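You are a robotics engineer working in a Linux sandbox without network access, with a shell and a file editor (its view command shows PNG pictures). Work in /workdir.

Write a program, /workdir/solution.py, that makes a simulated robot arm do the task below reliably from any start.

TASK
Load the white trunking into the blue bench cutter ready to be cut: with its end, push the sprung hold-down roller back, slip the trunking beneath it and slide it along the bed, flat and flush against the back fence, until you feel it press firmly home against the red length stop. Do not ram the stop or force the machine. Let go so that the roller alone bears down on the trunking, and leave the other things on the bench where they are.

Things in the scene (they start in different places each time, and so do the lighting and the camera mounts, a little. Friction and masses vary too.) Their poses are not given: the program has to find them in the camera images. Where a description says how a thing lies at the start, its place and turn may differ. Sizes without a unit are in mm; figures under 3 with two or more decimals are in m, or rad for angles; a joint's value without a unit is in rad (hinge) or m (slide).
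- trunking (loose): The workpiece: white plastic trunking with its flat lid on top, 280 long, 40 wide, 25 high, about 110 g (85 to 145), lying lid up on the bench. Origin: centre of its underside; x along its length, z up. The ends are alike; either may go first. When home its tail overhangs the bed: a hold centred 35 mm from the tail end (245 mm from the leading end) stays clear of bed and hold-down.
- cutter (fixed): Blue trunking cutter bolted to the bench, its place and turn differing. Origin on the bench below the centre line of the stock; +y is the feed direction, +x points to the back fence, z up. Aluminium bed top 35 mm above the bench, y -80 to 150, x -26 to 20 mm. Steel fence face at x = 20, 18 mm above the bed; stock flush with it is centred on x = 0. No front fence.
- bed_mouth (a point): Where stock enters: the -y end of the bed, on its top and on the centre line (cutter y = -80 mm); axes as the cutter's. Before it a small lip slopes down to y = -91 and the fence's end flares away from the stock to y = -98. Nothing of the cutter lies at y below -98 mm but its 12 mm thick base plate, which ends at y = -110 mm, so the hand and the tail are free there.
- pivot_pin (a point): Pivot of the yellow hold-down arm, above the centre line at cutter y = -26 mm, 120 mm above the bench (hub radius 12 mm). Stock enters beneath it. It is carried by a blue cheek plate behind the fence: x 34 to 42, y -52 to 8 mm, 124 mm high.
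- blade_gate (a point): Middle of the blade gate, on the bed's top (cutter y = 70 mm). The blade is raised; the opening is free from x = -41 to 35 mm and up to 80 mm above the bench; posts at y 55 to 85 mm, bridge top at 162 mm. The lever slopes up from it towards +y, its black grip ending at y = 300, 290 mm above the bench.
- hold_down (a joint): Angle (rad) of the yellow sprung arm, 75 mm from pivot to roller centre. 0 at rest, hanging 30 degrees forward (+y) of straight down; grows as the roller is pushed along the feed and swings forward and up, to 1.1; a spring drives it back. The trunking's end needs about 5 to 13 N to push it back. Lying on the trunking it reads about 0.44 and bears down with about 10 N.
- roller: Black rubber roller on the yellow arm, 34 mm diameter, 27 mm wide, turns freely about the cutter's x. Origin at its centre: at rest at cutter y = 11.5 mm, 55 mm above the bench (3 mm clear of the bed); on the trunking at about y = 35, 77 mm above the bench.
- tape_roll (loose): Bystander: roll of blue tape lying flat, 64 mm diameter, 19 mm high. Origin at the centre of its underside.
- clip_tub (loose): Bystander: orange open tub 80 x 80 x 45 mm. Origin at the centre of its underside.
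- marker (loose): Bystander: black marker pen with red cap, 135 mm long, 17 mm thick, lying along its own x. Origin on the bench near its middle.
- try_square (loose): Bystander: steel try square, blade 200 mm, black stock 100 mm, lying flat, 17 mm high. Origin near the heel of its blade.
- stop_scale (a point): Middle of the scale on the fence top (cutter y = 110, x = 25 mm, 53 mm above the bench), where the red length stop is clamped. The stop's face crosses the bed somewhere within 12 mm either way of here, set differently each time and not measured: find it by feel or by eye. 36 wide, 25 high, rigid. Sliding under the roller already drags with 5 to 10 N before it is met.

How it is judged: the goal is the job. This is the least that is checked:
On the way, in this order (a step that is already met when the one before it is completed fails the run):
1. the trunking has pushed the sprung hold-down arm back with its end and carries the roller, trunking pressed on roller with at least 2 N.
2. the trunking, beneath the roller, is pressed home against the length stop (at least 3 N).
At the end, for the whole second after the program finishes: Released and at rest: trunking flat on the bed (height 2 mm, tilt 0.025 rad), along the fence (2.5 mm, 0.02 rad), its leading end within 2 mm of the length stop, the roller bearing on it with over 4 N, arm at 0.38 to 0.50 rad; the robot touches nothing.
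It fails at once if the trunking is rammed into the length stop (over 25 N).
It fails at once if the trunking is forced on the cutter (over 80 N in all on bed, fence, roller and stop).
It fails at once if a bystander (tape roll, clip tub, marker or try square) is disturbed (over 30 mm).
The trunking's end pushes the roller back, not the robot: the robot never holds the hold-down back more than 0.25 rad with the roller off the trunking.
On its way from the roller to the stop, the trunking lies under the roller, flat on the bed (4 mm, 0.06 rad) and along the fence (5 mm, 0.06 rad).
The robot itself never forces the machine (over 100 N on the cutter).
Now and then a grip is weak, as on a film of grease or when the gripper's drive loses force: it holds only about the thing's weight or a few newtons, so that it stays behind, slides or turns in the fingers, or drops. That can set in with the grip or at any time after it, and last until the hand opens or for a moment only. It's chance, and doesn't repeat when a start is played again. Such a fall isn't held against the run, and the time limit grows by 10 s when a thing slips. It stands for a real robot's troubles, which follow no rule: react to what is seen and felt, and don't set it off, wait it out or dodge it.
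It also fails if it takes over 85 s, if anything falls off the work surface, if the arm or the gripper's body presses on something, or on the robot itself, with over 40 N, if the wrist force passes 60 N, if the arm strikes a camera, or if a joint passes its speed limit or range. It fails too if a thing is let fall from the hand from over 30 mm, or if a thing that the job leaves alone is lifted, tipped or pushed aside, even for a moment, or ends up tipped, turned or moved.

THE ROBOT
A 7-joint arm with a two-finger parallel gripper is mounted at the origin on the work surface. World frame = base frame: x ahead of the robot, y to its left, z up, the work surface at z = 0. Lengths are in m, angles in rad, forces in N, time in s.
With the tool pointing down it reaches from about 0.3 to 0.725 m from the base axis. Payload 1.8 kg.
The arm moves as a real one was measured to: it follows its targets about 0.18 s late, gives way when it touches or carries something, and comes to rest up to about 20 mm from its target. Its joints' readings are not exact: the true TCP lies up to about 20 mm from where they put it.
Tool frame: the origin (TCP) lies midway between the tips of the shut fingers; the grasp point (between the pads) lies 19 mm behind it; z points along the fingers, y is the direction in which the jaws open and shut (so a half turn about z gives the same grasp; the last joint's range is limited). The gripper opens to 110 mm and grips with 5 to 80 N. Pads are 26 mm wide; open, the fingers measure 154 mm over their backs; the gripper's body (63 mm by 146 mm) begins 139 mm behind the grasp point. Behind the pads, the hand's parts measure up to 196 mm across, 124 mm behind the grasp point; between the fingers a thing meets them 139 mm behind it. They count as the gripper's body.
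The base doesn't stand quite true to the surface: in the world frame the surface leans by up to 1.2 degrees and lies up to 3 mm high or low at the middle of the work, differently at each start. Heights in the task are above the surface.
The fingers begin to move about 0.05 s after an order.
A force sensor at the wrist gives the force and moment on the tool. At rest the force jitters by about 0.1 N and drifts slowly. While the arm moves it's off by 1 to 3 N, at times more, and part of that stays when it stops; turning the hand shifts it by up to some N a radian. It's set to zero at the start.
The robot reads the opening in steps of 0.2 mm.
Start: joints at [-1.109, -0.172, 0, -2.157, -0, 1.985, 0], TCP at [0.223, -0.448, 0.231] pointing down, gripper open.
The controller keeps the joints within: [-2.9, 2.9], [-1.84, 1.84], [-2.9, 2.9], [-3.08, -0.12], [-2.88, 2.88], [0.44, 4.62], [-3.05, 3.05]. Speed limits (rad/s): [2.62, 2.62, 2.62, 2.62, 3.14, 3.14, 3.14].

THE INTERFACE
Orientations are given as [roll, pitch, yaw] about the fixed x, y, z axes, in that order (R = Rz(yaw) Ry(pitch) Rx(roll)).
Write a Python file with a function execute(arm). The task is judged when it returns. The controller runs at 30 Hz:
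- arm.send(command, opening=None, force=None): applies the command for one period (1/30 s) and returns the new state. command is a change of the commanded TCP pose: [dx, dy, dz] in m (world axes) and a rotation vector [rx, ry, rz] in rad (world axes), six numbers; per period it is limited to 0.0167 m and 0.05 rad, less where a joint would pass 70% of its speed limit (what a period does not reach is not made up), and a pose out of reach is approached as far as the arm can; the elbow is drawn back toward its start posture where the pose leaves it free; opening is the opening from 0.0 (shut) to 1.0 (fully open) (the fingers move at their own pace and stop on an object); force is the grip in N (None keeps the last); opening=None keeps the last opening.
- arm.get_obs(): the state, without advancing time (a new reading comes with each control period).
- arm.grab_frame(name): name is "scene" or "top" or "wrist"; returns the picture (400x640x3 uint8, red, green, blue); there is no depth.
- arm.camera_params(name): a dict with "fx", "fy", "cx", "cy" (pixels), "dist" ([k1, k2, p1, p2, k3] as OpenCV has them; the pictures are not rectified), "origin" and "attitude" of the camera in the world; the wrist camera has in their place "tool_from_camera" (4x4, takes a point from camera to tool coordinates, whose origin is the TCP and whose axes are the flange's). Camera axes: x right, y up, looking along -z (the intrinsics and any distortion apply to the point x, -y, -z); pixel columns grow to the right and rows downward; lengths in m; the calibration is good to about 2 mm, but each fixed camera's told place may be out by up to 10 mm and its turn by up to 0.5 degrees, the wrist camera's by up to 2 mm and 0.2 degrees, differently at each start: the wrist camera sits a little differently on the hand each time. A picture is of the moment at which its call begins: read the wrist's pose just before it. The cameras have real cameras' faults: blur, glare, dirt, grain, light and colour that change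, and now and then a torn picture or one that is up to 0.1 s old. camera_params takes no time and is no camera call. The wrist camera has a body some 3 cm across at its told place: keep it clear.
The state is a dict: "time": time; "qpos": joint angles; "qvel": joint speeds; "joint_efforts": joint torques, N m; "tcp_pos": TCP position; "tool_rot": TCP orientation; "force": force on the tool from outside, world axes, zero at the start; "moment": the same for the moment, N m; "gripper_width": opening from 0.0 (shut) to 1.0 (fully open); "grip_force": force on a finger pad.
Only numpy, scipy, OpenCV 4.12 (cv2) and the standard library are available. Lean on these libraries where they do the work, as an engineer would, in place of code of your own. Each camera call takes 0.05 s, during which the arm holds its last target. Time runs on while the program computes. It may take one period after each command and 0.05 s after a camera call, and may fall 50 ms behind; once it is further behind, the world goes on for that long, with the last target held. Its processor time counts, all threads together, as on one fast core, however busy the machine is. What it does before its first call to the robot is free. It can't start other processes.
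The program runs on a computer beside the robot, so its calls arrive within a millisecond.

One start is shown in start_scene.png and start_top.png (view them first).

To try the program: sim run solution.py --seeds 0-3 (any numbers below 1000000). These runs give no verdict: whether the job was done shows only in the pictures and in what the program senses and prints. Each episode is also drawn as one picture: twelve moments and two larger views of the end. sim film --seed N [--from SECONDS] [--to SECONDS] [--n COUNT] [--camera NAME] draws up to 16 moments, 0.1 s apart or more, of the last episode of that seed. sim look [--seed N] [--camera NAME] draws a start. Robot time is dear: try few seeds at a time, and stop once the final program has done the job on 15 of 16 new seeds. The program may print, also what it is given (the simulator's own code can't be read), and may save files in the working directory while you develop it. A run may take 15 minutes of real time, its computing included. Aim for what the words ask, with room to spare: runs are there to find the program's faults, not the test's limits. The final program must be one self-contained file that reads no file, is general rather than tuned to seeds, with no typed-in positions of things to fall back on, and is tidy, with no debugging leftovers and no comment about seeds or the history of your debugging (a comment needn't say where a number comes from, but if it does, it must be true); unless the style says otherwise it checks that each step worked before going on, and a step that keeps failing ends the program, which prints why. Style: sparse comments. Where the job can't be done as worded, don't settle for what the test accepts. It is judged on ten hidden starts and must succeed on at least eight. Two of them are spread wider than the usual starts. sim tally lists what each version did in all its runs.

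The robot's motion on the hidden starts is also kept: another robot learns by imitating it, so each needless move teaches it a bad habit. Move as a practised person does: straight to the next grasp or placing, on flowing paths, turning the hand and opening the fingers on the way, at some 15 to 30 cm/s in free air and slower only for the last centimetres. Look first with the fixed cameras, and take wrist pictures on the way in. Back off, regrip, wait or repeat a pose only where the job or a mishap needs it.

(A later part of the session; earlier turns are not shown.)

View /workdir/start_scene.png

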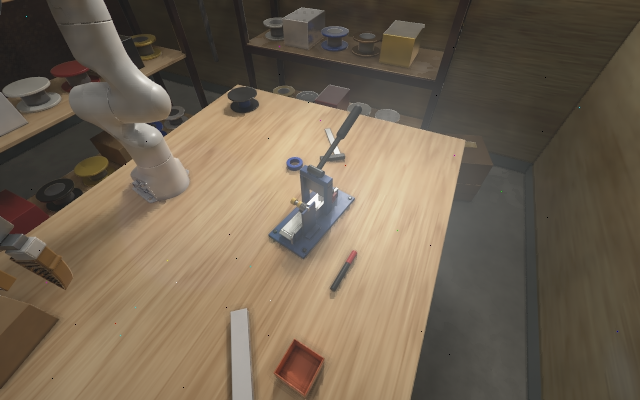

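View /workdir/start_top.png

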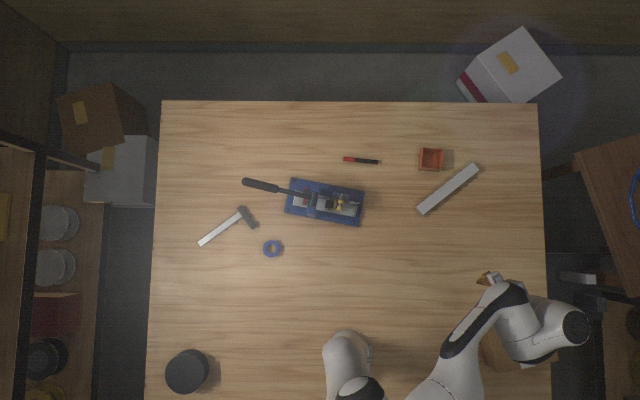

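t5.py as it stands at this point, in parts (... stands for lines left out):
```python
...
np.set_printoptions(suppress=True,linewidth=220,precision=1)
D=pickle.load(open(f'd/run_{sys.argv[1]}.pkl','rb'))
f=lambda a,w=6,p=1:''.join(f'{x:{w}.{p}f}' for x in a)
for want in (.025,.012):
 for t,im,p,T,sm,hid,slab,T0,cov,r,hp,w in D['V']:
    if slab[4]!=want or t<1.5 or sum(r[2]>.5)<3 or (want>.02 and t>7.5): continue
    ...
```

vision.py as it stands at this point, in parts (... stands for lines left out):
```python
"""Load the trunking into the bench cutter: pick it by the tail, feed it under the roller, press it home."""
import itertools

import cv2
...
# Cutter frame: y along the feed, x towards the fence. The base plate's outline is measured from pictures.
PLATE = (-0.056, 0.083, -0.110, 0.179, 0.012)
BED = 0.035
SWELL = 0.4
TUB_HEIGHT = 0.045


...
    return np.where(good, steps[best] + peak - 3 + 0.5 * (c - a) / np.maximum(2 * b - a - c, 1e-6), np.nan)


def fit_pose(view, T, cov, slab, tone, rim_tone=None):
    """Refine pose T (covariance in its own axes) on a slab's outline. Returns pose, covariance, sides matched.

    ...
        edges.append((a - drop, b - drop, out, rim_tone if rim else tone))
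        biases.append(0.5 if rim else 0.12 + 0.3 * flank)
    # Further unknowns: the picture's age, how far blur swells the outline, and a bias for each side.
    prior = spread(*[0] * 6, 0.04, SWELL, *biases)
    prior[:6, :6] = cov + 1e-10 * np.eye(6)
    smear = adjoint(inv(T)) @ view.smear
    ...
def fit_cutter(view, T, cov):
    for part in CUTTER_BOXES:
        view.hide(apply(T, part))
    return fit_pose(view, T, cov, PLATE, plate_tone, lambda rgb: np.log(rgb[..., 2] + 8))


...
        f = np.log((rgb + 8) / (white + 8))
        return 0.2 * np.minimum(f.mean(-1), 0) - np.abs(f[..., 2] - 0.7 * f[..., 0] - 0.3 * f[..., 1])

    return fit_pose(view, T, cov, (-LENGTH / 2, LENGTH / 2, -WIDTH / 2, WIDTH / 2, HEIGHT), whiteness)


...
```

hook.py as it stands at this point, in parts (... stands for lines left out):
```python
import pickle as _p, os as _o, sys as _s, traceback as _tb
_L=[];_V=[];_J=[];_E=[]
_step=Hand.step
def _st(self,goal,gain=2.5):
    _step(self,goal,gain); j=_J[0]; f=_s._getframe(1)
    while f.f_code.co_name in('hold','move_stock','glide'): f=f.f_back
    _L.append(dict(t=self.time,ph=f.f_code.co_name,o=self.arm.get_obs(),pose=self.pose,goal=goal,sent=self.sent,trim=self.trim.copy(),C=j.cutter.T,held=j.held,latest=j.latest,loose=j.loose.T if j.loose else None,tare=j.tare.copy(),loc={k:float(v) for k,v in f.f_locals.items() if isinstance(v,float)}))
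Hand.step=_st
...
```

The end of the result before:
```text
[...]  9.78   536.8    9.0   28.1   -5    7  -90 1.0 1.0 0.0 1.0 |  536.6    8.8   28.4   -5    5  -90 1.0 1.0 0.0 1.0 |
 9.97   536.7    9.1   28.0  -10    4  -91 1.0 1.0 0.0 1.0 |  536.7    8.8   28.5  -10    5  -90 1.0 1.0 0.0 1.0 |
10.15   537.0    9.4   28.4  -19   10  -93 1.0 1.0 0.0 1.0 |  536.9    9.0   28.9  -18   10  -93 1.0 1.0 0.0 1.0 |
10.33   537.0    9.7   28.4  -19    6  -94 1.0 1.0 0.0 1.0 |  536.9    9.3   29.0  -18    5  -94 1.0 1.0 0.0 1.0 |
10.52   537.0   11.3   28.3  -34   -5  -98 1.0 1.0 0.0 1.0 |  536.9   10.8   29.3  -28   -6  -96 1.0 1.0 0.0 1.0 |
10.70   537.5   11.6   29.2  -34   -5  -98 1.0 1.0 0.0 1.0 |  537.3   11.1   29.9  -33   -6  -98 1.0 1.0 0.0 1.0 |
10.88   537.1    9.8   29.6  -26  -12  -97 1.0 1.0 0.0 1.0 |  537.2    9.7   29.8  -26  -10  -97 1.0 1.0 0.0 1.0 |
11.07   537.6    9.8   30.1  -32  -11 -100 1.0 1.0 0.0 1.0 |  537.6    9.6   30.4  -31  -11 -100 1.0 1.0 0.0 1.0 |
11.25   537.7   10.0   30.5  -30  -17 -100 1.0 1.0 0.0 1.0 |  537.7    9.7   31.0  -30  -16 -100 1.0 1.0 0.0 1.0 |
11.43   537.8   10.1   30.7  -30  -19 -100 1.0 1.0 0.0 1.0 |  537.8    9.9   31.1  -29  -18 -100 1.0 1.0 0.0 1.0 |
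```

```bash
cd /workdir; sed -i 's/    o=.."$//; s/^    o=\x27\x27$/    o=""\n    if want>.02: v.hidden*=0; v.hide_hand(hp@FLIP,w)/; s/for want in (.025,.012)/for want in (.025,)/' t5.py; python3 t5.py 536_579; python3 t3.py | tail -11 | cut -c1-190
```

```text
 1.58   483.4 -497.4   -6.9   -5 1.0 1.0 0.1 1.0 |  483.6 -497.1   -8.0   -4 1.0 1.0 0.0 1.0 |
 1.90   482.3 -498.6   -9.3    7 1.0 1.0 1.0 1.0 |  481.8 -499.4   -6.2    5 1.0 1.0 1.0 1.0 |
 2.22   480.3 -498.6   -8.1   -3 1.0 1.0 1.0 1.0 |  480.1 -499.0   -6.0   -6 1.0 1.0 1.0 1.0 |
 2.53   478.5 -499.3   -6.2   -9 1.0 1.0 1.0 0.0 |  477.8 -500.4   -4.1   -9 1.0 1.0 1.0 0.0 |
 2.85   478.8 -497.9   -4.8  -27 1.0 1.0 1.0 1.0 |  479.0 -497.7   -7.4  -19 1.0 1.0 1.0 1.0 |
 3.17   479.0 -497.2   -4.2  -32 1.0 1.0 1.0 1.0 |  479.0 -496.9   -6.7  -23 1.0 1.0 1.0 1.0 |
 3.48   479.0 -496.6   -6.2  -29 1.0 1.0 1.0 1.0 |  479.0 -496.3   -8.9  -20 1.0 1.0 1.0 1.0 |
 3.80   479.6 -496.6   -9.5  -31 1.0 1.0 1.0 1.0 |  479.6 -496.3  -12.4  -22 1.0 1.0 1.0 1.0 |
 4.12   479.2 -494.8   -8.3  -22 1.0 0.0 1.0 1.0 |  479.3 -494.8   -7.0  -22 1.0 0.0 1.0 1.0 |
 4.43   479.5 -494.4   -3.9  -16 1.0 0.0 1.0 1.0 |  479.6 -494.3   -3.0  -15 1.0 0.0 1.0 1.0 |
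 4.75   479.6 -494.1   -3.9  -15 1.0 0.0 1.0 1.0 |  479.7 -494.1   -1.7  -17 1.0 0.0 1.0 1.0 |
 5.20   479.1 -493.7   -4.8  -14 1.0 0.0 1.0 1.0 |  479.3 -493.7   -2.2  -11 1.0 0.0 1.0 1.0 |
 5.38   479.1 -493.8   -4.7  -14 1.0 0.0 1.0 1.0 |  479.4 -493.7   -1.8  -11 1.0 0.0 1.0 1.0 |
 5.57   479.1 -493.9   -4.6  -15 1.0 0.0 1.0 1.0 |  479.4 -493.8   -1.5  -12 1.0 0.0 1.0 1.0 |
 5.75   480.8 -496.6    1.9  -37 1.0 0.0 1.0 1.0 |  481.0 -496.5    5.2  -34 1.0 0.0 1.0 1.0 |
 5.93   488.1 -491.6   21.2  -45 1.0 0.0 1.0 1.0 |  488.4 -491.4   24.5  -42 1.0 0.0 1.0 1.0 |
 6.12   496.8 -461.2   43.1  -40 1.0 0.0 1.0 1.0 |  496.9 -461.1   46.4  -39 1.0 0.0 1.0 1.0 |
 6.30   502.6 -414.3   54.9  -32 1.0 0.0 1.0 1.0 |  502.8 -414.2   58.0  -31 1.0 0.0 1.0 1.0 |
 6.48   502.7 -361.3   56.2  -16 1.0 0.0 1.0 1.0 |  502.9 -361.2   59.5  -15 1.0 0.0 1.0 1.0 |
 6.67   504.2 -315.2   53.6    7 1.0 0.0 1.0 1.0 |  504.5 -315.1   57.4   10 1.0 0.0 1.0 0.8 |
 6.85   505.4 -279.3   53.6    9 1.0 0.0 0.9 0.8 |  505.6 -279.2   56.2   14 1.0 0.0 0.9 1.0 |
 7.03   504.5 -261.1   57.3    0 1.0 0.0 1.0 1.0 |  504.7 -261.0   59.8    4 0.9 0.0 1.0 1.0 |
 7.22   501.3 -261.6   58.9  -16 0.9 0.0 1.0 1.0 |  501.5 -261.5   61.7  -12 0.9 0.0 1.0 1.0 |
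 7.40   498.4 -264.7   56.2  -25 0.9 0.0 1.0 1.0 |  498.6 -264.5   58.7  -21 0.9 0.0 1.0 1.0 |
t1 [  8.9   -0.03   7.44 -15.45 -18.21  22.41] [1. 1. 1. 1.] [  1.04   6.9    0.45  10.99 -26.8   51.63] [0.64 1.   0.   0.64] [ 4.67  3.1   5.72 13.   16.52  8.9 ] 0.05
t2 [  8.93   1.65   6.07 -18.13 -26.48  21.6 ] [1. 1. 1. 1.] [ -4.66   0.3    5.82 -17.2  -11.27  15.28] [0.94 0.83 0.   1.  ] [ 4.99  3.11  4.96 12.78 13.7  10.27] 0.053
c1 [  9.54  -9.1   -3.82 -18.37 -29.81   1.63] [1.   1.   0.88 0.  ] [  4.77  -8.45 -13.08 -22.76 -42.94   0.11] [1. 1. 0. 1.] [ 0.33  3.48  3.25 15.14  7.67  4.11] 0.042
c2 [ 10.14  -8.3   -4.96  -1.73 -14.88  -4.36] [1. 1. 1. 0.] [  3.92  -7.23 -10.77 -31.94 -44.56   4.11] [1. 1. 0. 1.] [0.26 2.35 2.31 9.75 6.4  2.85] 0.047
c3 [0. 0. 0. 0. 0. 0.] [0. 0. 0. 0.] [  5.51  -6.14  -7.83 -31.7  -40.35   5.29] [1. 1. 0. 1.] [0.19 1.66 2.16 6.64 7.39 1.67] 0.031
c4 [0. 0. 0. 0. 0. 0.] [0. 0. 0. 0.] [  6.8   -3.03  -5.17 -30.98 -43.71   4.69] [1. 1. 0. 1.] [ 0.19  1.46  2.07  6.9  11.56  1.54] 0.024
c5 [0. 0. 0. 0. 0. 0.] [0. 0. 0. 0.] [  9.41  -6.98  -2.84 -22.71 -29.11   3.24] [1. 1. 0. 1.] [ 0.22  1.45  3.57 11.73 19.09  2.14] 0.026
c6 [0. 0. 0. 0. 0. 0.] [0. 0. 0. 0.] [  9.45  -1.45   5.05 -11.16  -4.88  11.7 ] [0.9 1.  0.  1. ] [ 1.3   0.42  3.61 16.89 23.37  3.23] 0.031
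c7 [0. 0. 0. 0. 0. 0.] [0. 0. 0. 0.] [ 10.86  -1.57   2.07 -18.66 -15.36   0.83] [1. 1. 1. 1.] [ 1.55  0.44  1.98 12.51 16.75  4.31] 0.033
c8 [0. 0. 0. 0. 0. 0.] [0. 0. 0. 0.] [ 17.92  12.45   7.41   1.22 -43.94  14.1 ] [0. 1. 1. 1.] [ 2.27  1.23  3.82  8.7  12.83  3.18] 0.027
c9 [0. 0. 0. 0. 0. 0.] [0. 0. 0. 0.] [ 12.17  -6.33  35.75 -20.38   0.65   3.37] [0.9  1.   0.   0.23] [ 0.73  0.65  3.   23.7  23.89  1.46] 0.028
```

```bash
cd /workdir; python3 - <<'E'
s=open('vision.py').read()
s=s.replace("SWELL = 0.4\n","").replace("0.04, SWELL, *biases","0.04, swell, *biases").replace("slab, tone, rim_tone=None","slab, swell, tone, rim_tone=None")
s=s.replace("PLATE, plate_tone,","PLATE, 0.3, plate_tone,").replace("HEIGHT), whiteness)","HEIGHT), 2.0, whiteness)").replace(", 3, 26))",", 3, 36))")
open('vision.py','w').write(s)
s=open('motion.py').read()
s=s.replace("shift / 0.3 + turn / 3 + 0.002","shift / 0.4 + turn / 3 + 0.002").replace("shift / 0.3 + turn + 0.005","shift / 0.3 + turn + 0.03")
s=s.replace("def step(self, goal, gain=2.5)","def step(self, goal, gain=TRIM_GAIN)").replace("OPEN = 0.066","OPEN = 0.066\nTRIM_GAIN = 2.8")
s=s.replace('''    def hold(self, seconds, gain=0.0):
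        end = self.time + seconds
        while self.time < end:
            self.step(self.goal, gain)
''','''    def glide(self, target, seconds):
        start, t0 = self.goal, self.time
        while self.time < t0 + seconds:
            share = ease((self.time + self.dt - t0) / seconds)
            self.step(blend(start, target, share, share))

    def rest_here(self):
        """Make the present pose the goal, without changing what the arm is told."""
        self.goal = self.early = self.expected = self.pose
        self.trim = gap(self.sent, self.pose)

    def set_fingers(self, opening):
        """Open or shut the fingers and wait until they stand."""
        self.opening, t0, width = opening, self.time, np.inf
        while self.time < t0 + 0.15 or abs(width - self.width) > 0.0003 and self.time < t0 + 1.0:
            width = self.width
            self.step(self.goal, 0)
''')
s=s.replace("            self.T, self.cov, self.seen = T, cov, hand.time","            self.T, self.cov, self.seen = T, cov, hand.time")
s=s.replace("-0.085, -0.020, 0.031","-0.085, -0.020, 0.029").replace("CLEARANCE = 0.004 ","CLEARANCE = 0.005 ")
s=s.replace("HOME_FORCE = 8.0            # on top of the drag","HOME_FORCE = 9.0            # on top of the drag\nSNUG_FORCE = 3.0            # against the bed and against the fence\nATTEMPTS = 6")
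s=s.replace("LEAD = pose((LENGTH / 2, 0, 0))","LEAD, PADS = pose((LENGTH / 2, 0, 0)), pose((HOLD, 0, 0.015))\nPLATE_POINTS = box(np.linspace(*PLATE[:2], 15), np.linspace(*PLATE[2:4], 30), (0,))")
s=s.replace("np.r_[self.things, box(np.linspace(*PLATE[:2], 15), np.linspace(*PLATE[2:4], 30), (0,))]","np.r_[self.things, PLATE_POINTS]")
s=s.replace("        low = box(np.linspace(*PLATE[:2], 15), np.linspace(*PLATE[2:4], 30), (0,))\n","").replace("np.r_[self.tub, low]","np.r_[self.tub, PLATE_POINTS]")
s=s.replace('''        self.looked, self.doubts, self.tare = 0.0, 0, np.zeros(3)''','''        self.looked, self.suspect = 0.0, False
        self.tare, self.free_trim, self.drag = np.zeros(3), np.zeros(6), 10.0''')
a=s.index("    # -- watching"); b=s.index("    def plan_carry")
s=s[:a]+'''    # -- watching

    def watch(self, every=0.0):
        """Take a wrist picture if one is due, and update what it shows."""
        hand = self.hand
        if hand.time - self.looked < every and not self.suspect:
            return
        view, self.looked = hand.look(), hand.time
        if self.held is None:
            self.loose.update(view, hand, self.fit_stock)
            view.hide(apply(self.loose.T, TRUNKING_BOX))
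        else:
            self.check_grip(view)
            view.hide(apply(hand.pose @ self.latest, TRUNKING_BOX))
        self.cutter.update(view, hand, fit_cutter)

    def fit_stock(self, view, T, cov):
        """Fit the trunking, leaving out the part that lies over the cutter's bright metal."""
        view = copy.copy(view)
        view.hidden = view.hidden.copy()
        if self.over_cutter(T):
            view.hide(apply(self.cutter.T, box(PLATE[:2], (PLATE[2] + 0.01, 0.2), (0.012, 0.06))))
        return fit_trunking(view, T, cov)

    def measure_grip(self, view):
        """The trunking's pose in the hand, where it can only slide and turn between the pads."""
        view = copy.copy(view)
        view.smear, T, A = np.zeros(6), self.hand.pose @ self.latest, adjoint(PADS)
        turn = 0.1 if self.lead(T)[1] < SEAT - 0.01 else 0.002
        T, _, matched = self.fit_stock(view, T, A @ spread(0.012, 0.0005, 0.0003, 0.001, turn, 0.003) @ A.T)
        return inv(self.hand.pose) @ T if np.sum(matched > 0.55) >= 2 or matched[3] > 0.55 else self.latest

    def check_grip(self, view):
        seen = self.measure_grip(view)
        creep = gap(inv(self.gripped @ PADS) @ seen @ PADS, np.eye(4))
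        doubted, self.suspect = self.suspect, abs(creep[0]) > 0.007 or abs(creep[4]) > 0.1
        if self.suspect and not doubted:
            return
        self.latest = seen
        if self.suspect:
            raise Slip("it moved in the fingers")
        free = self.lead(self.hand.pose @ seen)[1] < HOVER + 0.015
        change = gap(inv(self.held) @ seen, np.eye(4)) * (0.3 if free else np.r_[0.5, np.zeros(5)])
        self.held = self.held @ pose(change[:3], change[3:])

    def lead(self, T=None):
        """The leading end, in the cutter's frame, of trunking pose T or else of the held trunking."""
        return (inv(self.cutter.T) @ (self.hand.pose @ self.held if T is None else T) @ LEAD)[:3, 3]

    def over_cutter(self, T):
        x, y, _ = self.lead(T)
        return PLATE[0] < x < PLATE[1] and y > PLATE[2]

    def on_bed(self, T):
        x, y, z = self.lead(T)
        return abs(x) < 0.02 and y > -0.075 and z > BED - 0.01

    def felt(self):
        """Contact force on the hand, in the cutter's axes."""
        return (self.hand.force - self.tare) @ self.cutter.T[:3, :3]

    def move_stock(self, T):
        """One control period towards a pose of the held trunking."""
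        self.hand.step(T @ inv(self.held))
        if self.hand.width < WIDTH - 0.009:
            raise Slip("it left the fingers")
        self.watch(0.18)

    # -- steps

    def grasp_offset(self):
        nose_up = max(self.loose.T[:3, 0] @ self.cutter.T[:3, 2] - 0.04, 0)
        return grasp(max(self.tilt - nose_up, min(self.tilt, 0.1)))

    def reach(self):
        """Bring the open fingers down astride the tail, steering by the wrist camera."""
        hand, start, t0 = self.hand, self.hand.goal, self.hand.time
        hand.opening, offset, bumps = OPEN, self.grasp_offset(), 0
        target = self.loose.T @ offset
        way = gap(target, start)
        turn = max(abs(heading(target) - heading(start)), np.linalg.norm(way[3:]))
        across = max(np.linalg.norm(way[:2]) / 0.17, turn / 0.75, 0.4)
        total = max(across / 0.66, abs(way[2]) / 0.1)
        while True:
            t, target = hand.time - t0, self.loose.follow(hand.dt) @ offset
            hand.step(blend(start, target, ease(t / across), ease(t / total)))
            miss = gap(inv(target) @ hand.pose, np.eye(4))
            if miss[2] > 0.035:
                self.tare = hand.force.copy()
            elif self.felt()[2] > 6:
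                offset[2, 3] += 0.001
                bumps += 1
            if bumps > 10 or t > across and self.loose.seen < t0:
                raise Slip("it is not where it was expected")
            if t > total and np.abs(miss[:3]).max() < 0.0025 and np.abs(miss[3:]).max() < 0.02 or t > total + 1.2:
                break
            self.watch(0.28)
        if np.linalg.norm(miss[:3]) > 0.008:
            raise Slip("the hand did not reach it")

    def close(self):
        hand = self.hand
        seen = inv(hand.pose) @ self.loose.T @ PADS
        hand.set_fingers(0.0)
        if abs(hand.width - WIDTH) > 0.007:
            raise Slip(f"the fingers closed to {hand.width * 1000:.0f} mm")
        # The pads square the trunking up, leaving only its place between them as it was seen.
        self.held = pose(seen[:3, 3] * (1, 0, 1), (0, np.arctan2(-seen[2, 0], seen[0, 0]), 0)) @ inv(PADS)
        self.latest = self.held
        self.gripped = self.latest = self.measure_grip(hand.look())
        self.looked = hand.time

'''+s[b:]
a=s.index("    def seat(self)")
s=s[:a]+'''    def seat(self):
        """Bring the trunking level onto the bed, short of the roller."""
        hand, t0 = self.hand, self.hand.time
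        start, u = inv(self.cutter.T) @ hand.goal @ self.held @ LEAD, 0.0
        while u < 1:
            y = start[1, 3] + (SEAT - start[1, 3]) * ease(u)
            end = stock(-CLEARANCE, SEAT, BED + 0.001, self.dip(y)) @ LEAD
            self.move_stock(self.cutter.follow(hand.dt) @ blend(start, end, ease(u), ease(u)) @ inv(LEAD))
            x, _, z = self.lead()
            lined_up = hand.time - self.cutter.seen < 1.0 and -0.016 < x < -0.001
            if lined_up or u < 0.3 or self.on_bed(hand.pose @ self.held) and z < BED + 0.012:
                u += hand.dt / 1.3
            if z > BED + 0.012:
                self.tare = hand.force.copy()
            self.free_trim = hand.trim.copy()
            if hand.time > t0 + 6:
                raise Failure("the trunking could not be lined up with the bed")

    def feed(self):
        """Slide it along bed and fence, under the roller, until the stop answers with a rise in force."""
        hand, t0 = self.hand, self.hand.time
        x, y, z = self.lead(hand.goal @ self.held)
        speed, log = 0.0, []
        while True:
            dt, force = min(hand.dt, 0.1), self.felt()
            speed = min(np.interp(y, (0.0, 0.035, 0.08, 0.1), (0.035, 0.045, 0.045, 0.015)), speed + 0.2 * dt)
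            y += speed * dt
            x = np.clip(x + dt * np.clip(0.002 * (force[0] + SNUG_FORCE), -0.01, 0.006), -0.008, 0.004)
            z = np.clip(z + dt * np.clip(0.002 * (force[2] - SNUG_FORCE), -0.006, 0.01), BED - 0.006, BED + 0.008)
            self.move_stock(self.cutter.follow(dt) @ stock(x, y, z, self.dip(self.lead()[1])))
            lead, push = self.lead()[1], -self.felt()[1]
            log.append((hand.time, lead, push))
            times, leads, pushes = np.array(log).T
            sliding = (leads > max(lead - 0.025, leads[0] + 0.002)) & (leads < lead - 0.005)
            if sliding.sum() > 4:
                self.drag = np.clip(np.median(pushes[sliding]), 5, 14)
            stalled = lead - np.interp(hand.time - 0.3, times, leads) < 0.003
            if lead > STOP_RANGE[0] - 0.007 and push > self.drag + HOME_FORCE + (0 if stalled else 4):
                return
            if lead > STOP_RANGE[1] + 0.008:
                raise Slip("the stop was not felt")
            if push > 27 or hand.time > t0 + 12:
                raise Slip("it jammed short of the stop")

    def unload(self):
        """Take the spring out of the arm, so that it stays put when the fingers open."""
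        hand, t0 = self.hand, self.hand.time
        hand.rest_here()
        while -self.felt()[1] > 3 and hand.time < t0 + 1.5:
            hand.trim += min(3 * hand.dt, 0.3) * (self.free_trim - hand.trim)
            hand.step(hand.goal)

    def let_go(self, sigma=0.002):
        """Open the fingers and see where the trunking then lies."""
        hand, A = self.hand, adjoint(PADS)
        cov = A @ spread(sigma, 0.002, 0.001, 0.005, 5 * sigma, 0.015) @ A.T
        self.loose = Track(hand.pose @ self.latest, hand, cov)
        self.held, self.suspect = None, False
        hand.set_fingers(OPEN + 0.008)
        self.watch()

    def release(self):
        """Let go, and say whether the trunking has stayed home."""
        pressed = self.lead(self.hand.pose @ self.latest)
        self.unload()
        self.let_go()
        x, y, _ = self.lead(self.loose.T @ inv(LEAD) @ pose((HOLD, 0, 0))) + (0, LENGTH / 2 - HOLD, 0)
        return y > pressed[1] - 0.004 and x > -0.005

    def withdraw(self):
        self.hand.glide(moved(self.hand.goal, np.r_[self.cutter.T[:3, :3] @ (0, -0.03, 0.08), 0, 0, 0]), 0.8)

    # -- mishaps

    def set_down(self):
        """Lower the tail until it rests on a free part of the bench."""
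        hand, C = self.hand, self.cutter.T
        T = hand.pose @ self.latest
        if self.on_bed(T):
            shift = np.array([0, min(SEAT + 0.008 - self.lead(T)[1], 0), 0])
            blocked = np.empty((0, 3))
        else:
            shift, blocked = np.zeros(3), PLATE_POINTS
        points, blocked = apply(inv(C) @ T, FOOTPRINT), np.r_[self.things, blocked]
        tried = shift + box(np.linspace(-0.1, 0.1, 11), np.linspace(-0.1, 0.1, 11), (0,))
        shift = min(tried, key=lambda d: np.linalg.norm(d - shift) + 9 * max(0.035 - distance(points + d, blocked).min(), 0))
        if np.any(shift):
            hand.glide(moved(hand.goal, np.r_[C[:3, :3] @ shift, 0, 0, 0]), 0.4 + np.linalg.norm(shift) / 0.12)
        height = apply(inv(C), hand.goal[:3, 3])[2]
        if height > 0.035:
            hand.glide(moved(hand.goal, np.r_[0, 0, 0.03 - height, 0, 0, 0]), 0.3 + height / 0.12)
        free, t0, level = hand.trim.copy(), hand.time, hand.force[2]
        while hand.force[2] < level + 5:
            level = min(level, hand.force[2])
            hand.step(moved(hand.goal, np.r_[0, 0, -0.03 * hand.dt, 0, 0, 0]))
            if hand.time > t0 + 3:
                raise Failure("the bench was not felt when setting the trunking down")
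        hand.rest_here()
        hand.trim = free
        hand.glide(hand.goal, 0.2)

    def regrip(self):
        """Rest the trunking, open the fingers and put them back at the tail. False if it was lost meanwhile."""
        hand = self.hand
        self.unload()
        self.latest = self.measure_grip(hand.look())
        T = hand.pose @ self.latest
        if not (self.on_bed(T) and self.lead(T)[1] > UNDER_ROLLER):
            self.set_down()
            A = adjoint(PADS)
            T, _, _ = self.fit_stock(hand.look(), hand.pose @ self.latest, A @ spread(0.008, 5e-4, 3e-4, 1e-3, 0.15, 3e-3) @ A.T)
            self.latest = inv(hand.pose) @ T
        if hand.width < WIDTH - 0.009:
            return False
        self.let_go(0.004)
        return True

    def shift_grip(self):
        """Move the open fingers along the resting trunking to the tail."""
        hand = self.hand
        target = self.loose.T @ self.grasp_offset()
        way = gap(target, hand.goal)
        hand.glide(target, 0.3 + np.linalg.norm(way[:3]) / 0.06 + np.linalg.norm(way[3:]) / 0.6)
        t0 = hand.time
        while np.linalg.norm(gap(target, hand.pose)[:3]) > 0.002 and hand.time < t0 + 1:
            hand.step(target)
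        self.watch()

    def search(self):
        """Find the trunking after it was lost: from just above if it can be seen there, else from the top camera."""
        hand, C = self.hand, self.cutter.T
        last = self.loose.T if self.held is None else hand.pose @ self.latest
        self.held, self.suspect, hand.opening = None, False, STROKE
        hand.rest_here()
        hand.trim = self.free_trim.copy()
        above = hand.goal.copy()
        above[2, 3] = max(above[2, 3], 0.12)
        hand.glide(above, 0.9)
        hand.glide(above, 0.2)
        x, y, z = self.lead(last)
        lean = np.arcsin(BED / (LENGTH - y - 0.08)) if self.on_bed(last) and y < 0.06 else 0.0
        tail = apply(inv(C) @ last, (-LENGTH / 2, 0, 0)) * (1, 1, 0)
        guess = C @ pose(tail, (0, 0, heading(inv(C) @ last))) @ pose(r=(0, -lean, 0)) @ LEAD
        self.loose = Track(guess, hand, spread(0.015, 0.012, 0.008, 0.02, 0.04, 0.06))
        self.watch()
        if self.loose.seen > 0:
            self.loose.smooth = self.loose.T
            return
        found = self.find_loose(hand.look())
        if found is None:
            above[2, 3] = self.home[2, 3]
            hand.glide(above, 0.8)
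            hand.glide(self.home, 0.5 + abs(heading(above) - heading(self.home)) / 0.9 + 1.0)
            found = self.find_loose(self.overview())
        if found is None:
            raise Failure("the trunking cannot be found lying flat on the bench")
        self.loose = found
        self.tilt = self.choose_end()

    def run(self):
        astride = False
        for _ in range(ATTEMPTS):
            try:
                self.shift_grip() if astride else self.reach()
                self.close()
                if not self.on_bed(self.loose.T):
                    self.carry()
                if self.lead()[1] < UNDER_ROLLER - 0.01:
                    self.seat()
                self.feed()
                if self.release():
                    self.withdraw()
                    print("The trunking is home against the stop.")
                    return
                print("Gripping the trunking again: it shifted when let go.")
                astride = True
            except Slip as mishap:
                print(f"Gripping the trunking again: {mishap}.")
                astride = self.held is not None and self.hand.width > WIDTH - 0.009 and self.regrip()
                if not astride:
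                    self.search()
        raise Failure(f"the trunking was not home after {ATTEMPTS} tries")


def execute(arm):
    try:
        Job(arm).run()
    except Failure as reason:
        print(f"Stopped: {reason}.")
'''
s=s.replace("self.in_cutter(","self.lead(")
open('motion.py','w').write(s)
E
sed -i 's/^import itertools/import copy\nimport itertools/' vision.py; sed -i "s/def _st(self,goal,gain=2.5)/def _st(self,goal,gain=TRIM_GAIN)/; s/'hold','move_stock'/'set_fingers','move_stock'/" hook.py; sh mk.sh; sim run dev.py --seeds 5;  python3 an.py 536_579 l 3.5 20 3; python3 an.py 536_579 v 3 20 5
```

```text
seed 5: ran (19.78 s, 0.17 s of it while the program computed)
  peaks (forces smoothed over 0.04 s; joint_speed as a share of its limit): {'wrist_N': 21.9, 'joint_speed': 0.45}
  printed:
    Gripping the trunking again: it moved in the fingers.
    The trunking is home against the stop.
    537_579 tilt 0.36 reach@0.3 close@4.8 carry@5.1 set_down@5.9 let_go@7.8 shift_grip@8.2 close@8.9 carry@9.2 seat@10.9 feed@12.2 unload@16.4 let_go@17.1 withdraw@17.5
seed 5 drawn, picture: /workdir/pics/film_11_5.png
1 run
t ph | lead xyz, rot(pitch,roll,yaw) | err goal | trim | F | M
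 3.57 pick     92.7 -340.0    2.3    -6   -4 -404 |    -0    1   11   25    4   -8 |    1  -4   2 -14  -2   8 |   -0.2  -2.8  -0.5 |  -0.99  0.40  0.10 w66.1 g0 x0.0 z0.0
 3.67 pick     92.7 -340.0    2.3    -6   -4 -404 |     1   -1   17   23    4   -7 |    1  -4   2 -19  -3   9 |   -0.3  -2.4  -0.4 |  -0.92  0.39  0.12 w66.1 g0 x0.0 z0.0
 3.77 pick     92.7 -340.0    2.3    -6   -4 -404 |     2   -2   17   15    0   -6 |    1  -4   1 -22  -3  11 |    0.0  -3.2  -0.3 |  -0.98  0.40  0.10 w66.1 g0 x0.0 z0.0
 3.92 pick     93.1 -339.5    0.0    -8   -6 -403 |     2   -2   15   11   -0   -4 |    0  -4  -0 -24  -2  12 |   -0.2  -2.7  -1.4 |  -0.97  0.41  0.12 w66.1 g0 x0.0 z0.0
 4.02 pick     93.1 -339.5    0.0    -8   -6 -403 |     2   -1   14    9   -0   -3 |   -0  -4  -1 -26  -2  12 |    0.2  -2.4  -0.4 |  -0.93  0.42  0.08 w66.1 g0 x0.0 z0.0
 4.12 pick     93.1 -339.5    0.0    -8   -6 -403 |     1   -1   12    7   -1   -2 |   -1  -4  -1 -27  -2  13 |   -0.5  -2.4  -0.6 |  -0.95  0.43  0.07 w66.1 g0 x0.0 z0.0
 4.27 pick     92.8 -337.9    3.9    -4   -7 -402 |     1   -1    7    3    1   -1 |   -1  -4  -1 -28  -2  13 |   -0.3  -2.3  -0.9 |  -0.94  0.41  0.09 w66.1 g0 x0.0 z0.0
 4.37 pick     92.8 -337.9    3.9    -4   -7 -402 |     0   -0    6    2    2   -0 |   -1  -4  -1 -29  -2  13 |    0.1  -2.5  -0.5 |  -0.92  0.42  0.10 w66.1 g0 x0.0 z0.0
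 4.52 pick     92.8 -337.8    9.4    -1   -8 -402 |    -0   -0    4    1    2    1 |   -1  -4  -1 -30  -2  13 |   -0.4  -2.5  -0.5 |  -0.92  0.43  0.11 w66.1 g0 x0.0 z0.0
 4.62 pick     92.8 -337.8    9.4    -1   -8 -402 |    -0   -0    3   -1    3    1 |   -1  -4  -1 -30  -2  13 |   -0.1  -2.5  -0.7 |  -0.93  0.40  0.10 w66.1 g0 x0.0 z0.0
 4.72 pick     92.8 -337.8    9.4    -1   -8 -402 |    -0    0    2   -2    3    2 |   -1  -4  -1 -30  -3  12 |   -0.2  -2.6  -0.6 |  -0.95  0.40  0.09 w66.1 g0 x0.0 z0.0
 4.87 pick     93.0 -337.5   11.4     1   -9 -402 |    -0   -0    2   -3    4    2 |   -1  -4  -1 -30  -4  12 |   -0.3  -2.6  -0.6 |  -0.92  0.41  0.11 w66.1 g0 x0.0 z0.0
 4.97 close    93.0 -337.5   11.4     1   -9 -402 |    -0   -0    1   -4    4    2 |   -1  -4  -2 -29  -4  11 |   -0.3  -2.6  -0.6 |  -0.93  0.40  0.09 w64.4 g0 x0.0 z0.0
 5.07 close    93.0 -337.5   11.4     1   -9 -402 |    -0   -1    1   -4    4    2 |   -1  -4  -2 -29  -4  11 |   -0.3  -2.3  -0.2 |  -0.81  0.38  0.07 w36.9 g60 x0.0 z0.0
 5.17 close    93.0 -337.5   11.4     1   -9 -402 |    -0   -0    1   -4    4    2 |   -1  -4  -2 -29  -4  11 |   -0.2  -2.3  -0.2 |  -0.80  0.40  0.05 w36.9 g60 x0.0 z0.0
 5.32 carry    92.6 -337.2   11.8     2   -7 -401 |    -0   -0   -1   -3    3    1 |   -0  -4  -2 -28  -5  11 |   -0.2  -2.4  -0.1 |  -0.82  0.39  0.06 w36.9 g60 x0.0 z0.0
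 5.47 carry    92.8 -337.2   12.2     3   -8 -402 |    -0   -0   -7   -2    3    0 |   -0  -4  -2 -27  -6  10 |   -0.2  -2.4  -0.1 |  -0.80  0.39  0.06 w36.9 g60 x0.0 z0.0
 5.57 carry    92.8 -337.3   12.3     3   -8 -402 |    -0   -1  -20   -2    3   -2 |   -0  -4  -1 -26  -7  10 |    0.2  -2.5  -1.8 |  -0.96  0.37  0.02 w36.9 g60 x0.0 z0.0
 5.72 carry    94.2 -339.0   16.2    -0  -13 -403 |     1  -16  -31   -6   -2  -26 |   -0  -3   3 -24  -7  11 |   -0.4  -2.3  -2.4 |  -1.22  0.56  0.11 w36.9 g60 x0.0 z0.0
 5.87 carry    96.5 -337.3   27.6   -11  -24 -392 |     6  -39  -32  -19  -12  -56 |   -1  -1   6 -21  -6  13 |   -0.6  -3.5  -1.7 |  -1.24  0.54  0.09 w36.9 g60 x0.0 z0.0
 6.02 carry    94.2 -318.4   46.5   -12  -29 -359 |    11  -43  -20  -20  -19  -59 |   -2   1   6 -19  -4  14 |   -0.4  -3.9  -2.3 |  -1.35  0.56  0.08 w36.9 g60 x0.0 z0.0
 6.12 carry    90.3 -297.0   59.4    -8  -28 -331 |    14  -59  -12  -15  -21  -90 |   -3   1   7 -19  -3  15 |    0.0  -3.2  -2.2 |  -1.36  0.44  0.05 w36.9 g60 x0.0 z0.0
 6.27 carry    77.5 -254.4   71.7    -2  -22 -270 |    15  -58   -1   -7  -18  -92 |   -3   2   6 -18  -2  15 |    0.0  -1.4  -2.0 |  -1.20  0.29  0.05 w36.9 g60 x0.0 z0.0
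 6.42 carry    57.6 -207.3   77.5     9   -7 -201 |    12  -50    1    6   -5  -84 |   -4   2   6 -18  -2  15 |    0.6  -1.4  -2.3 |  -1.12  0.27  0.12 w36.9 g60 x0.0 z0.0
 6.57 carry    38.2 -164.3   79.4    16    4 -135 |     9  -31    1   15    6  -56 |   -4   2   6 -19  -2  14 |    0.6  -3.1  -2.4 |  -1.34  0.19  0.11 w36.9 g60 x0.0 z0.0
 6.67 carry    28.0 -139.4   79.6    18    9  -99 |     8  -34    1   18    9  -65 |   -4   1   6 -20  -3  14 |    1.3  -2.1  -1.6 |  -1.42  0.07  0.09 w36.9 g60 x0.0 z0.0
 6.82 carry    13.6 -105.6   73.0    17   23  -53 |     5  -18   -4   19   19  -45 |   -5   1   6 -20  -3  13 |    0.3  -1.5  -2.6 |  -1.22  0.03  0.12 w36.9 g60 x0.0 z0.0
 6.97 seat      1.9  -86.6   72.9    13   29   -8 |     4   -1   -1   13   25  -10 |   -5  -1   6 -22  -5  12 |    0.6  -1.3  -2.6 |  -1.18 -0.04  0.12 w36.9 g60 x-4.1 z71.9
 7.12 seat     -4.9  -81.1   72.6     6   26    9 |     2    3    2    5   22    7 |   -5  -3   6 -24  -9   8 |   -0.8  -1.3   0.4 |  -1.29 -0.04  0.14 w36.9 g60 x-4.1 z71.4
 7.22 seat     -7.3  -82.5   71.4     1   23   11 |    -0   -2    3    1   21   10 |   -5  -5   5 -24 -13   5 |    0.2  -0.3   0.2 |  -1.26 -0.00  0.14 w36.9 g60 x-4.1 z69.3
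 7.37 seat     -9.0  -85.9   66.9    -5   17    9 |    -3  -12    3   -6   17    8 |   -5  -4   5 -22 -17   1 |    0.3  -0.1  -0.1 |  -1.36  0.02  0.13 w36.9 g60 x-4.1 z65.8
 7.52 seat     -8.0  -83.6   63.1    -5   11    3 |    -3  -13    1   -6   11    3 |   -4  -2   5 -19 -21  -0 |   -0.2   0.5  -0.2 |  -1.32 -0.01  0.09 w36.9 g60 x-4.1 z63.9
 7.67 seat     -7.6  -77.3   60.7    -2    7    1 |    -3   -7   -2   -3    8    1 |   -3  -1   6 -18 -24  -1 |   -0.3   0.6  -0.3 |  -1.31  0.04  0.13 w36.9 g60 x-4.1 z63.9
 7.77 seat     -7.3  -73.6   60.6    -1    6    2 |    -3  -12    2   -1    6    2 |   -2  -0   6 -17 -25  -1 |    0.1  -0.3   0.4 |  -1.36  0.08  0.14 w36.9 g60 x-4.1 z59.0
 7.92 seat     -5.7  -66.9   59.4    -0    1    3 |    -1  -15    6   -0    1    3 |   -1   1   7 -17 -26  -2 |    0.2   0.1  -0.0 |  -1.34  0.05  0.12 w36.9 g60 x-4.1 z53.9
 8.07 seat     -5.3  -56.7   55.4     1   -5    6 |     0  -15    7    1   -5    6 |   -1   1   7 -17 -25  -3 |    0.3   0.2  -0.0 |  -1.28  0.03  0.10 w36.9 g60 x-4.1 z48.7
 8.22 seat     -7.0  -45.1   50.0     3   -8   12 |     0   -9    4    2   -7   13 |   -2   1   7 -17 -24  -5 |   -0.0  -0.1  -0.7 |  -1.33 -0.01  0.12 w36.9 g60 x-4.1 z45.5
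 8.32 seat     -8.5  -38.1   46.7     3   -8   16 |    -0  -10    5    3   -8   17 |   -2   1   7 -18 -23  -8 |    0.0  -0.5   0.5 |  -1.33  0.05  0.13 w36.9 g60 x-4.1 z41.4
 8.47 seat     -9.9  -30.0   42.1     6   -9   19 |    -1   -2   -0    5   -9   20 |   -2  -0   7 -19 -21 -13 |    0.2  -0.1   0.7 |  -1.14  0.04  0.09 w36.9 g60 x-4.1 z41.4
 8.62 seat    -10.0  -27.7   41.6     6   -9   19 |    -1    1   -1    5   -8   19 |   -1  -2   8 -20 -18 -21 |   -0.2   0.1   1.0 |  -1.03  0.10  0.20 w36.9 g60 x-4.1 z41.4
 8.77 seat     -8.0  -29.5   42.1     1   -7   12 |    -1   -1    1    1   -8   12 |   -1  -2   8 -21 -15 -26 |   -0.1  -0.2   0.9 |  -1.10  0.10  0.15 w36.9 g60 x-4.1 z41.4
 8.87 seat     -7.0  -30.8   42.2    -1   -6    8 |    -1   -5    3   -1   -7    8 |   -1  -2   8 -20 -13 -29 |   -0.1  -0.5   1.0 |  -1.11  0.09  0.15 w36.9 g60 x-4.1 z39.9
 9.02 seat     -5.8  -30.4   41.7    -2   -3    3 |    -1   -9    5   -2   -4    3 |   -0  -0   7 -20 -12 -30 |   -0.5  -0.9   0.9 |  -1.22  0.08  0.12 w36.9 g60 x-4.1 z37.6
 9.17 feed     -4.6  -25.8   40.8     0   -0   -1 |    -1   -6    4   -0   -0   -1 |   -0   1   6 -19 -11 -30 |   -0.3  -0.8   1.9 |  -1.16  0.01  0.12 w36.9 g60 x-3.6 z37.0
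 9.32 feed     -3.8  -20.6   39.7     1    2   -2 |    -1   -3    2    1    1   -1 |   -0   1   5 -20 -11 -30 |   -0.2  -1.0   2.0 |  -1.05  0.06  0.15 w36.9 g60 x-3.1 z37.0
 9.42 feed     -3.2  -18.2   39.4     2    2   -1 |    -1   -6    2    2    2   -1 |    0   1   5 -20 -11 -30 |   -0.4  -1.2   2.0 |  -1.07  0.09  0.19 w36.9 g60 x-2.4 z37.1
 9.57 feed     -2.0  -14.0   38.9     3    1   -1 |    -0   -7    1    3    1   -1 |   -0   1   4 -21 -12 -30 |   -0.2  -1.5   2.3 |  -1.02  0.08  0.17 w36.9 g60 x-1.8 z37.3
 9.72 feed     -1.1  -10.2   38.2     2   -0   -1 |    -0   -8    0    2    0   -1 |   -1   1   4 -21 -12 -29 |    0.2  -1.2   2.5 |  -0.98  0.04  0.14 w36.9 g60 x-1.1 z37.5
 9.87 feed      0.4   -4.3   38.0     0   -0   -3 |     0   -7    0    0   -1   -2 |   -1   1   4 -22 -12 -29 |   -1.3  -6.1   2.3 |  -2.77  0.52  0.47 w36.9 g60 x-0.6 z37.7
 9.97 feed      0.7   -4.5   36.9    -5   -3   -2 |     0  -12    0   -5   -3   -2 |   -1   2   4 -21 -11 -28 |   -0.6  -4.5   2.5 |  -1.76  0.20  0.33 w36.9 g60 x-0.0 z38.1
10.12 feed      0.7   -4.2   35.9   -10   -7   -3 |    -0  -18    0  -10   -6   -2 |   -2   5   3 -18  -9 -28 |   -0.6  -6.2   2.8 |  -2.30  0.32  0.36 w36.9 g60 x0.5 z38.4
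10.27 feed      0.8   -2.8   35.1   -15   -9   -3 |    -1  -22    0  -15   -9   -3 |   -2  10   3 -13  -6 -27 |   -1.1  -8.4   2.7 |  -2.85  0.40  0.47 w36.9 g60 x1.0 z38.8
10.42 feed      1.0    2.2   34.4   -19   -8   -2 |    -1  -22    0  -18   -7   -1 |   -2  15   3  -7  -3 -27 |   -1.2  -9.4   3.1 |  -3.27  0.44  0.49 w36.9 g60 x1.3 z39.1
10.52 feed      1.2    6.9   34.0   -21   -7    0 |    -0  -24   -0  -20   -7    0 |   -2  18   2  -3  -2 -27 |   -1.7 -10.8   3.6 |  -3.57  0.48  0.56 w36.9 g60 x1.7 z39.6
10.67 feed      1.4   13.0   34.1   -23   -6    1 |    -0  -25    0  -23   -6    2 |   -2  22   2   4   0 -27 |   -1.3 -11.7   5.2 |  -3.78  0.54  0.67 w36.9 g60 x2.0 z40.0
10.82 feed      1.4   21.7   36.7   -21   -6    3 |    -0  -24    2  -20   -6    3 |   -2  26   1  10   2 -28 |   -0.7 -10.1   2.6 |  -3.75  0.46  0.59 w36.9 g60 x2.3 z40.0
10.97 feed      1.3   36.1   38.8   -14   -4    3 |    -0  -15    2  -12   -4    3 |   -2  28   1  13   3 -29 |   -2.1 -10.5   9.4 |  -3.23  0.60  0.70 w36.9 g60 x2.6 z40.0
11.07 feed      1.5   46.6   40.9    -7   -3    4 |    -0  -12    3   -6   -3    4 |   -3  28   1  14   3 -29 |   -1.0  -7.8   4.7 |  -3.02  0.36  0.62 w36.9 g60 x2.8 z40.0
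11.22 feed      1.0   58.2   41.5    -6   -1    5 |    -1   -8    3   -5   -1    5 |   -3  27  -0  15   4 -31 |   -1.8  -9.1   6.3 |  -3.14  0.45  0.65 w36.9 g60 x3.0 z40.0
11.37 feed      0.9   64.6   41.5    -6   -4    4 |    -1   -9    3   -5   -3    4 |   -3  27  -1  15   4 -32 |   -2.3  -9.3   7.0 |  -3.15  0.48  0.70 w36.9 g60 x3.0 z40.0
11.52 feed      1.0   69.4   41.7    -6   -4    3 |    -1   -9    3   -4   -3    3 |   -2  26  -2  16   5 -33 |   -2.7 -10.3   8.4 |  -3.29  0.65  0.81 w36.9 g60 x3.0 z40.0
11.62 feed      1.1   72.7   42.0    -5   -3    3 |    -1  -12    3   -5   -3    3 |   -2  27  -3  16   5 -34 |   -2.9 -10.7   9.3 |  -3.38  0.77  0.88 w36.9 g60 x3.0 z40.0
 3.17  T  -109.6   -1.2   86.7   378    27 m 1.0 1.0 1.0 1.0 | C   535.3   38.0   13.3  -19    6  -97 m 0.0 0.0 0.0 0.0
 3.48  T  -107.5    0.2   68.3   385     7 m 1.0 1.0 1.0 1.0 | C   535.3   38.0   13.3  -19    6  -97 m 0.0 0.0 0.0 0.0
 3.80  T  -109.7   -3.3   56.5   375     6 m 1.0 1.0 1.0 1.0 | C   535.3   38.0   13.3  -19    6  -97 m 0.0 0.0 0.0 0.0
 4.12  T  -108.9   -2.4   32.9   362     3 m 1.0 0.0 1.0 1.0 | C   535.3   38.0   13.3  -19    6  -97 m 0.0 0.0 0.0 0.0
 4.43  T  -107.5   -0.3   14.7   357    -0 m 1.0 0.0 1.0 1.0 | C   535.3   38.0   13.3  -19    6  -97 m 0.0 0.0 0.0 0.0
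 4.75  T  -107.6    0.4    9.0   355    -2 m 1.0 0.0 1.0 1.0 | C   535.3   38.0   13.3  -19    6  -97 m 0.0 0.0 0.0 0.0
 5.20  T  -108.2   -0.2    8.2   351    -4 m 1.0 0.0 1.0 1.0 | C   535.3   38.0   13.3  -19    6  -97 m 0.0 0.0 0.0 0.0
 5.38  T  -108.1   -0.2    8.0   349    -5 m 1.0 0.0 1.0 1.0 | C   535.3   38.0   13.3  -19    6  -97 m 0.0 0.0 0.0 0.0
 5.57  T  -108.3   -0.2    7.8   349    -5 m 1.0 0.0 1.0 1.0 | C   535.3   38.0   13.3  -19    6  -97 m 0.0 0.0 0.0 0.0
 5.75  T  -108.1   -0.2    7.8   362    -4 m 1.0 0.0 1.0 1.0 | C   535.3   38.0   13.3  -19    6  -97 m 0.0 0.0 0.0 0.0
 5.93  T  -108.4   -0.2    7.9   368    -3 m 1.0 0.0 1.0 1.0 | C   535.3   38.0   13.3  -19    6  -97 m 0.0 0.0 0.0 0.0
 6.12  T  -108.3   -0.2    8.1   371    -2 m 1.0 0.0 1.0 1.0 | C   535.3   38.0   13.3  -19    6  -97 m 0.0 0.0 0.0 0.0
 6.30  T  -108.4   -0.2    8.2   374    -2 m 1.0 0.0 1.0 1.0 | C   535.3   38.0   13.3  -19    6  -97 m 0.0 0.0 0.0 0.0
 6.48  T  -108.3   -0.2    8.3   373    -2 m 1.0 0.0 1.0 0.8 | C   535.3   38.0   13.3  -19    6  -97 m 0.0 0.0 0.0 0.0
 6.67  T  -108.3   -0.2    8.9   352    -4 m 1.0 0.0 1.0 0.8 | C   535.2   36.1   21.4  -15   -5  -91 m 1.0 1.0 0.0 1.0
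 6.85  T  -108.2   -0.2    9.1   360    -4 m 1.0 0.0 1.0 0.8 | C   536.3   36.6   23.2  -16  -13  -98 m 1.0 1.0 0.0 1.0
 7.03  T  -108.2   -0.2    9.3   364    -4 m 1.0 0.0 1.0 1.0 | C   537.1   35.7   24.3  -17  -15 -100 m 1.0 1.0 0.0 1.0
 7.22  T  -108.2   -0.3    9.4   364    -4 m 1.0 0.0 1.0 1.0 | C   537.1   35.9   24.3  -20  -13 -100 m 1.0 1.0 0.0 1.0
 7.40  T  -108.1   -0.3    9.5   365    -4 m 1.0 0.0 1.0 1.0 | C   537.0   36.1   24.4  -20  -13 -100 m 1.0 1.0 0.0 1.0
 7.58  T  -108.1   -0.3    9.6   362    -5 m 1.0 0.0 1.0 1.0 | C   537.0   36.1   24.4  -21  -12 -101 m 1.0 1.0 0.0 1.0
 7.77  T  -108.2   -0.3    9.7   359    -5 m 1.0 0.0 1.0 1.0 | C   537.1   36.4   24.7  -20  -13 -100 m 1.0 1.0 0.0 1.0
 7.95  T  -108.1   -0.3    9.7   359    -5 m 1.0 0.0 1.0 1.0 | C   537.4   36.6   25.1  -20  -12 -100 m 1.0 1.0 0.0 1.0
 8.13  T  -108.1   -0.3    9.7   358    -5 m 1.0 0.0 1.0 1.0 | C   537.6   36.5   25.5  -21  -11  -99 m 1.0 1.0 0.0 1.0
 8.32  T  -108.1   -0.3    9.7   354    -6 m 1.0 0.0 1.0 1.0 | C   537.8   37.0   26.2  -23  -11  -98 m 1.0 1.0 0.0 1.0
 8.50  T  -108.2   -0.3    9.6   345    -6 m 1.0 0.0 1.0 1.0 | C   537.9   37.4   26.5  -23  -10  -97 m 1.0 1.0 0.0 1.0
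 8.68  T  -108.2   -0.3    9.6   340    -5 m 1.0 0.0 1.0 1.0 | C   537.9   37.6   26.6  -23  -11  -97 m 1.0 1.0 0.0 1.0
 8.87  T  -108.2   -0.3    9.7   338    -6 m 1.0 0.0 1.0 1.0 | C   538.0   37.5   26.7  -23  -12  -97 m 1.0 1.0 0.0 1.0
 9.05  T  -108.3   -0.3    9.8   332    -6 m 1.0 0.0 1.0 1.0 | C   537.9   37.7   26.8  -23  -12  -97 m 1.0 1.0 0.0 1.0
 9.23  T  -108.3   -0.3    9.8   326    -6 m 1.0 0.0 1.0 1.0 | C   538.0   37.8   26.9  -23  -13  -96 m 1.0 1.0 0.0 1.0
 9.42  T  -108.4   -0.3    9.7   321    -5 m 1.0 0.0 1.0 1.0 | C   538.1   37.8   26.9  -24  -13  -96 m 1.0 1.0 0.0 1.0
 9.60  T  -108.4   -0.3    9.6   315    -5 m 1.0 0.0 1.0 1.0 | C   538.8   38.9   27.2  -23  -12  -96 m 1.0 1.0 0.0 1.0
 9.78  T  -108.5   -0.3    9.5   314    -5 m 1.0 0.0 1.0 1.0 | C   538.5   38.4   27.4  -23  -13  -95 m 1.0 1.0 0.0 1.0
 9.97  T  -108.5   -0.4    9.3   309    -4 m 1.0 0.0 1.0 1.0 | C   538.5   38.3   27.6  -23  -13  -95 m 1.0 1.0 0.0 1.0
10.15  T  -108.6   -0.3    9.2   304    -4 m 1.0 0.0 1.0 1.0 | C   538.6   38.4   27.8  -23  -12  -95 m 1.0 1.0 0.0 1.0
10.33  T  -108.5   -0.4    9.2   302    -3 m 1.0 0.0 1.0 1.0 | C   538.7   38.5   28.1  -22  -12  -95 m 1.0 1.0 0.0 1.0
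10.52  T  -108.5   -0.4    9.1   298    -3 m 1.0 0.0 1.0 1.0 | C   539.0   39.4   28.6  -22  -12  -94 m 1.0 1.0 0.0 1.0
10.70  T  -108.5   -0.3    9.1   294    -3 m 1.0 0.0 1.0 1.0 | C   539.4   40.0   29.3  -20  -13  -93 m 1.0 1.0 0.0 1.0
10.88  T  -108.5   -0.3    9.3   291    -4 m 1.0 0.0 1.0 1.0 | C   539.7   39.4   29.4  -19  -12  -93 m 1.0 1.0 0.0 1.0
11.07  T  -108.5   -0.4    9.6   292    -5 m 1.0 0.0 1.0 1.0 | C   540.2   38.9   29.8  -16  -12  -93 m 1.0 1.0 0.0 1.0
11.25  T  -108.5   -0.4    9.7   289    -6 m 1.0 0.0 1.0 1.0 | C   540.6   38.8   30.3  -14  -10  -94 m 0.9 1.0 0.0 1.0
11.43  T  -108.6   -0.4    9.8   285    -7 m 1.0 0.0 1.0 1.0 | C   540.8   39.1   30.6  -12  -10  -93 m 0.9 1.0 0.0 1.0
11.62  T  -108.6   -0.4    9.8   282    -8 m 1.0 0.0 1.0 1.0
```

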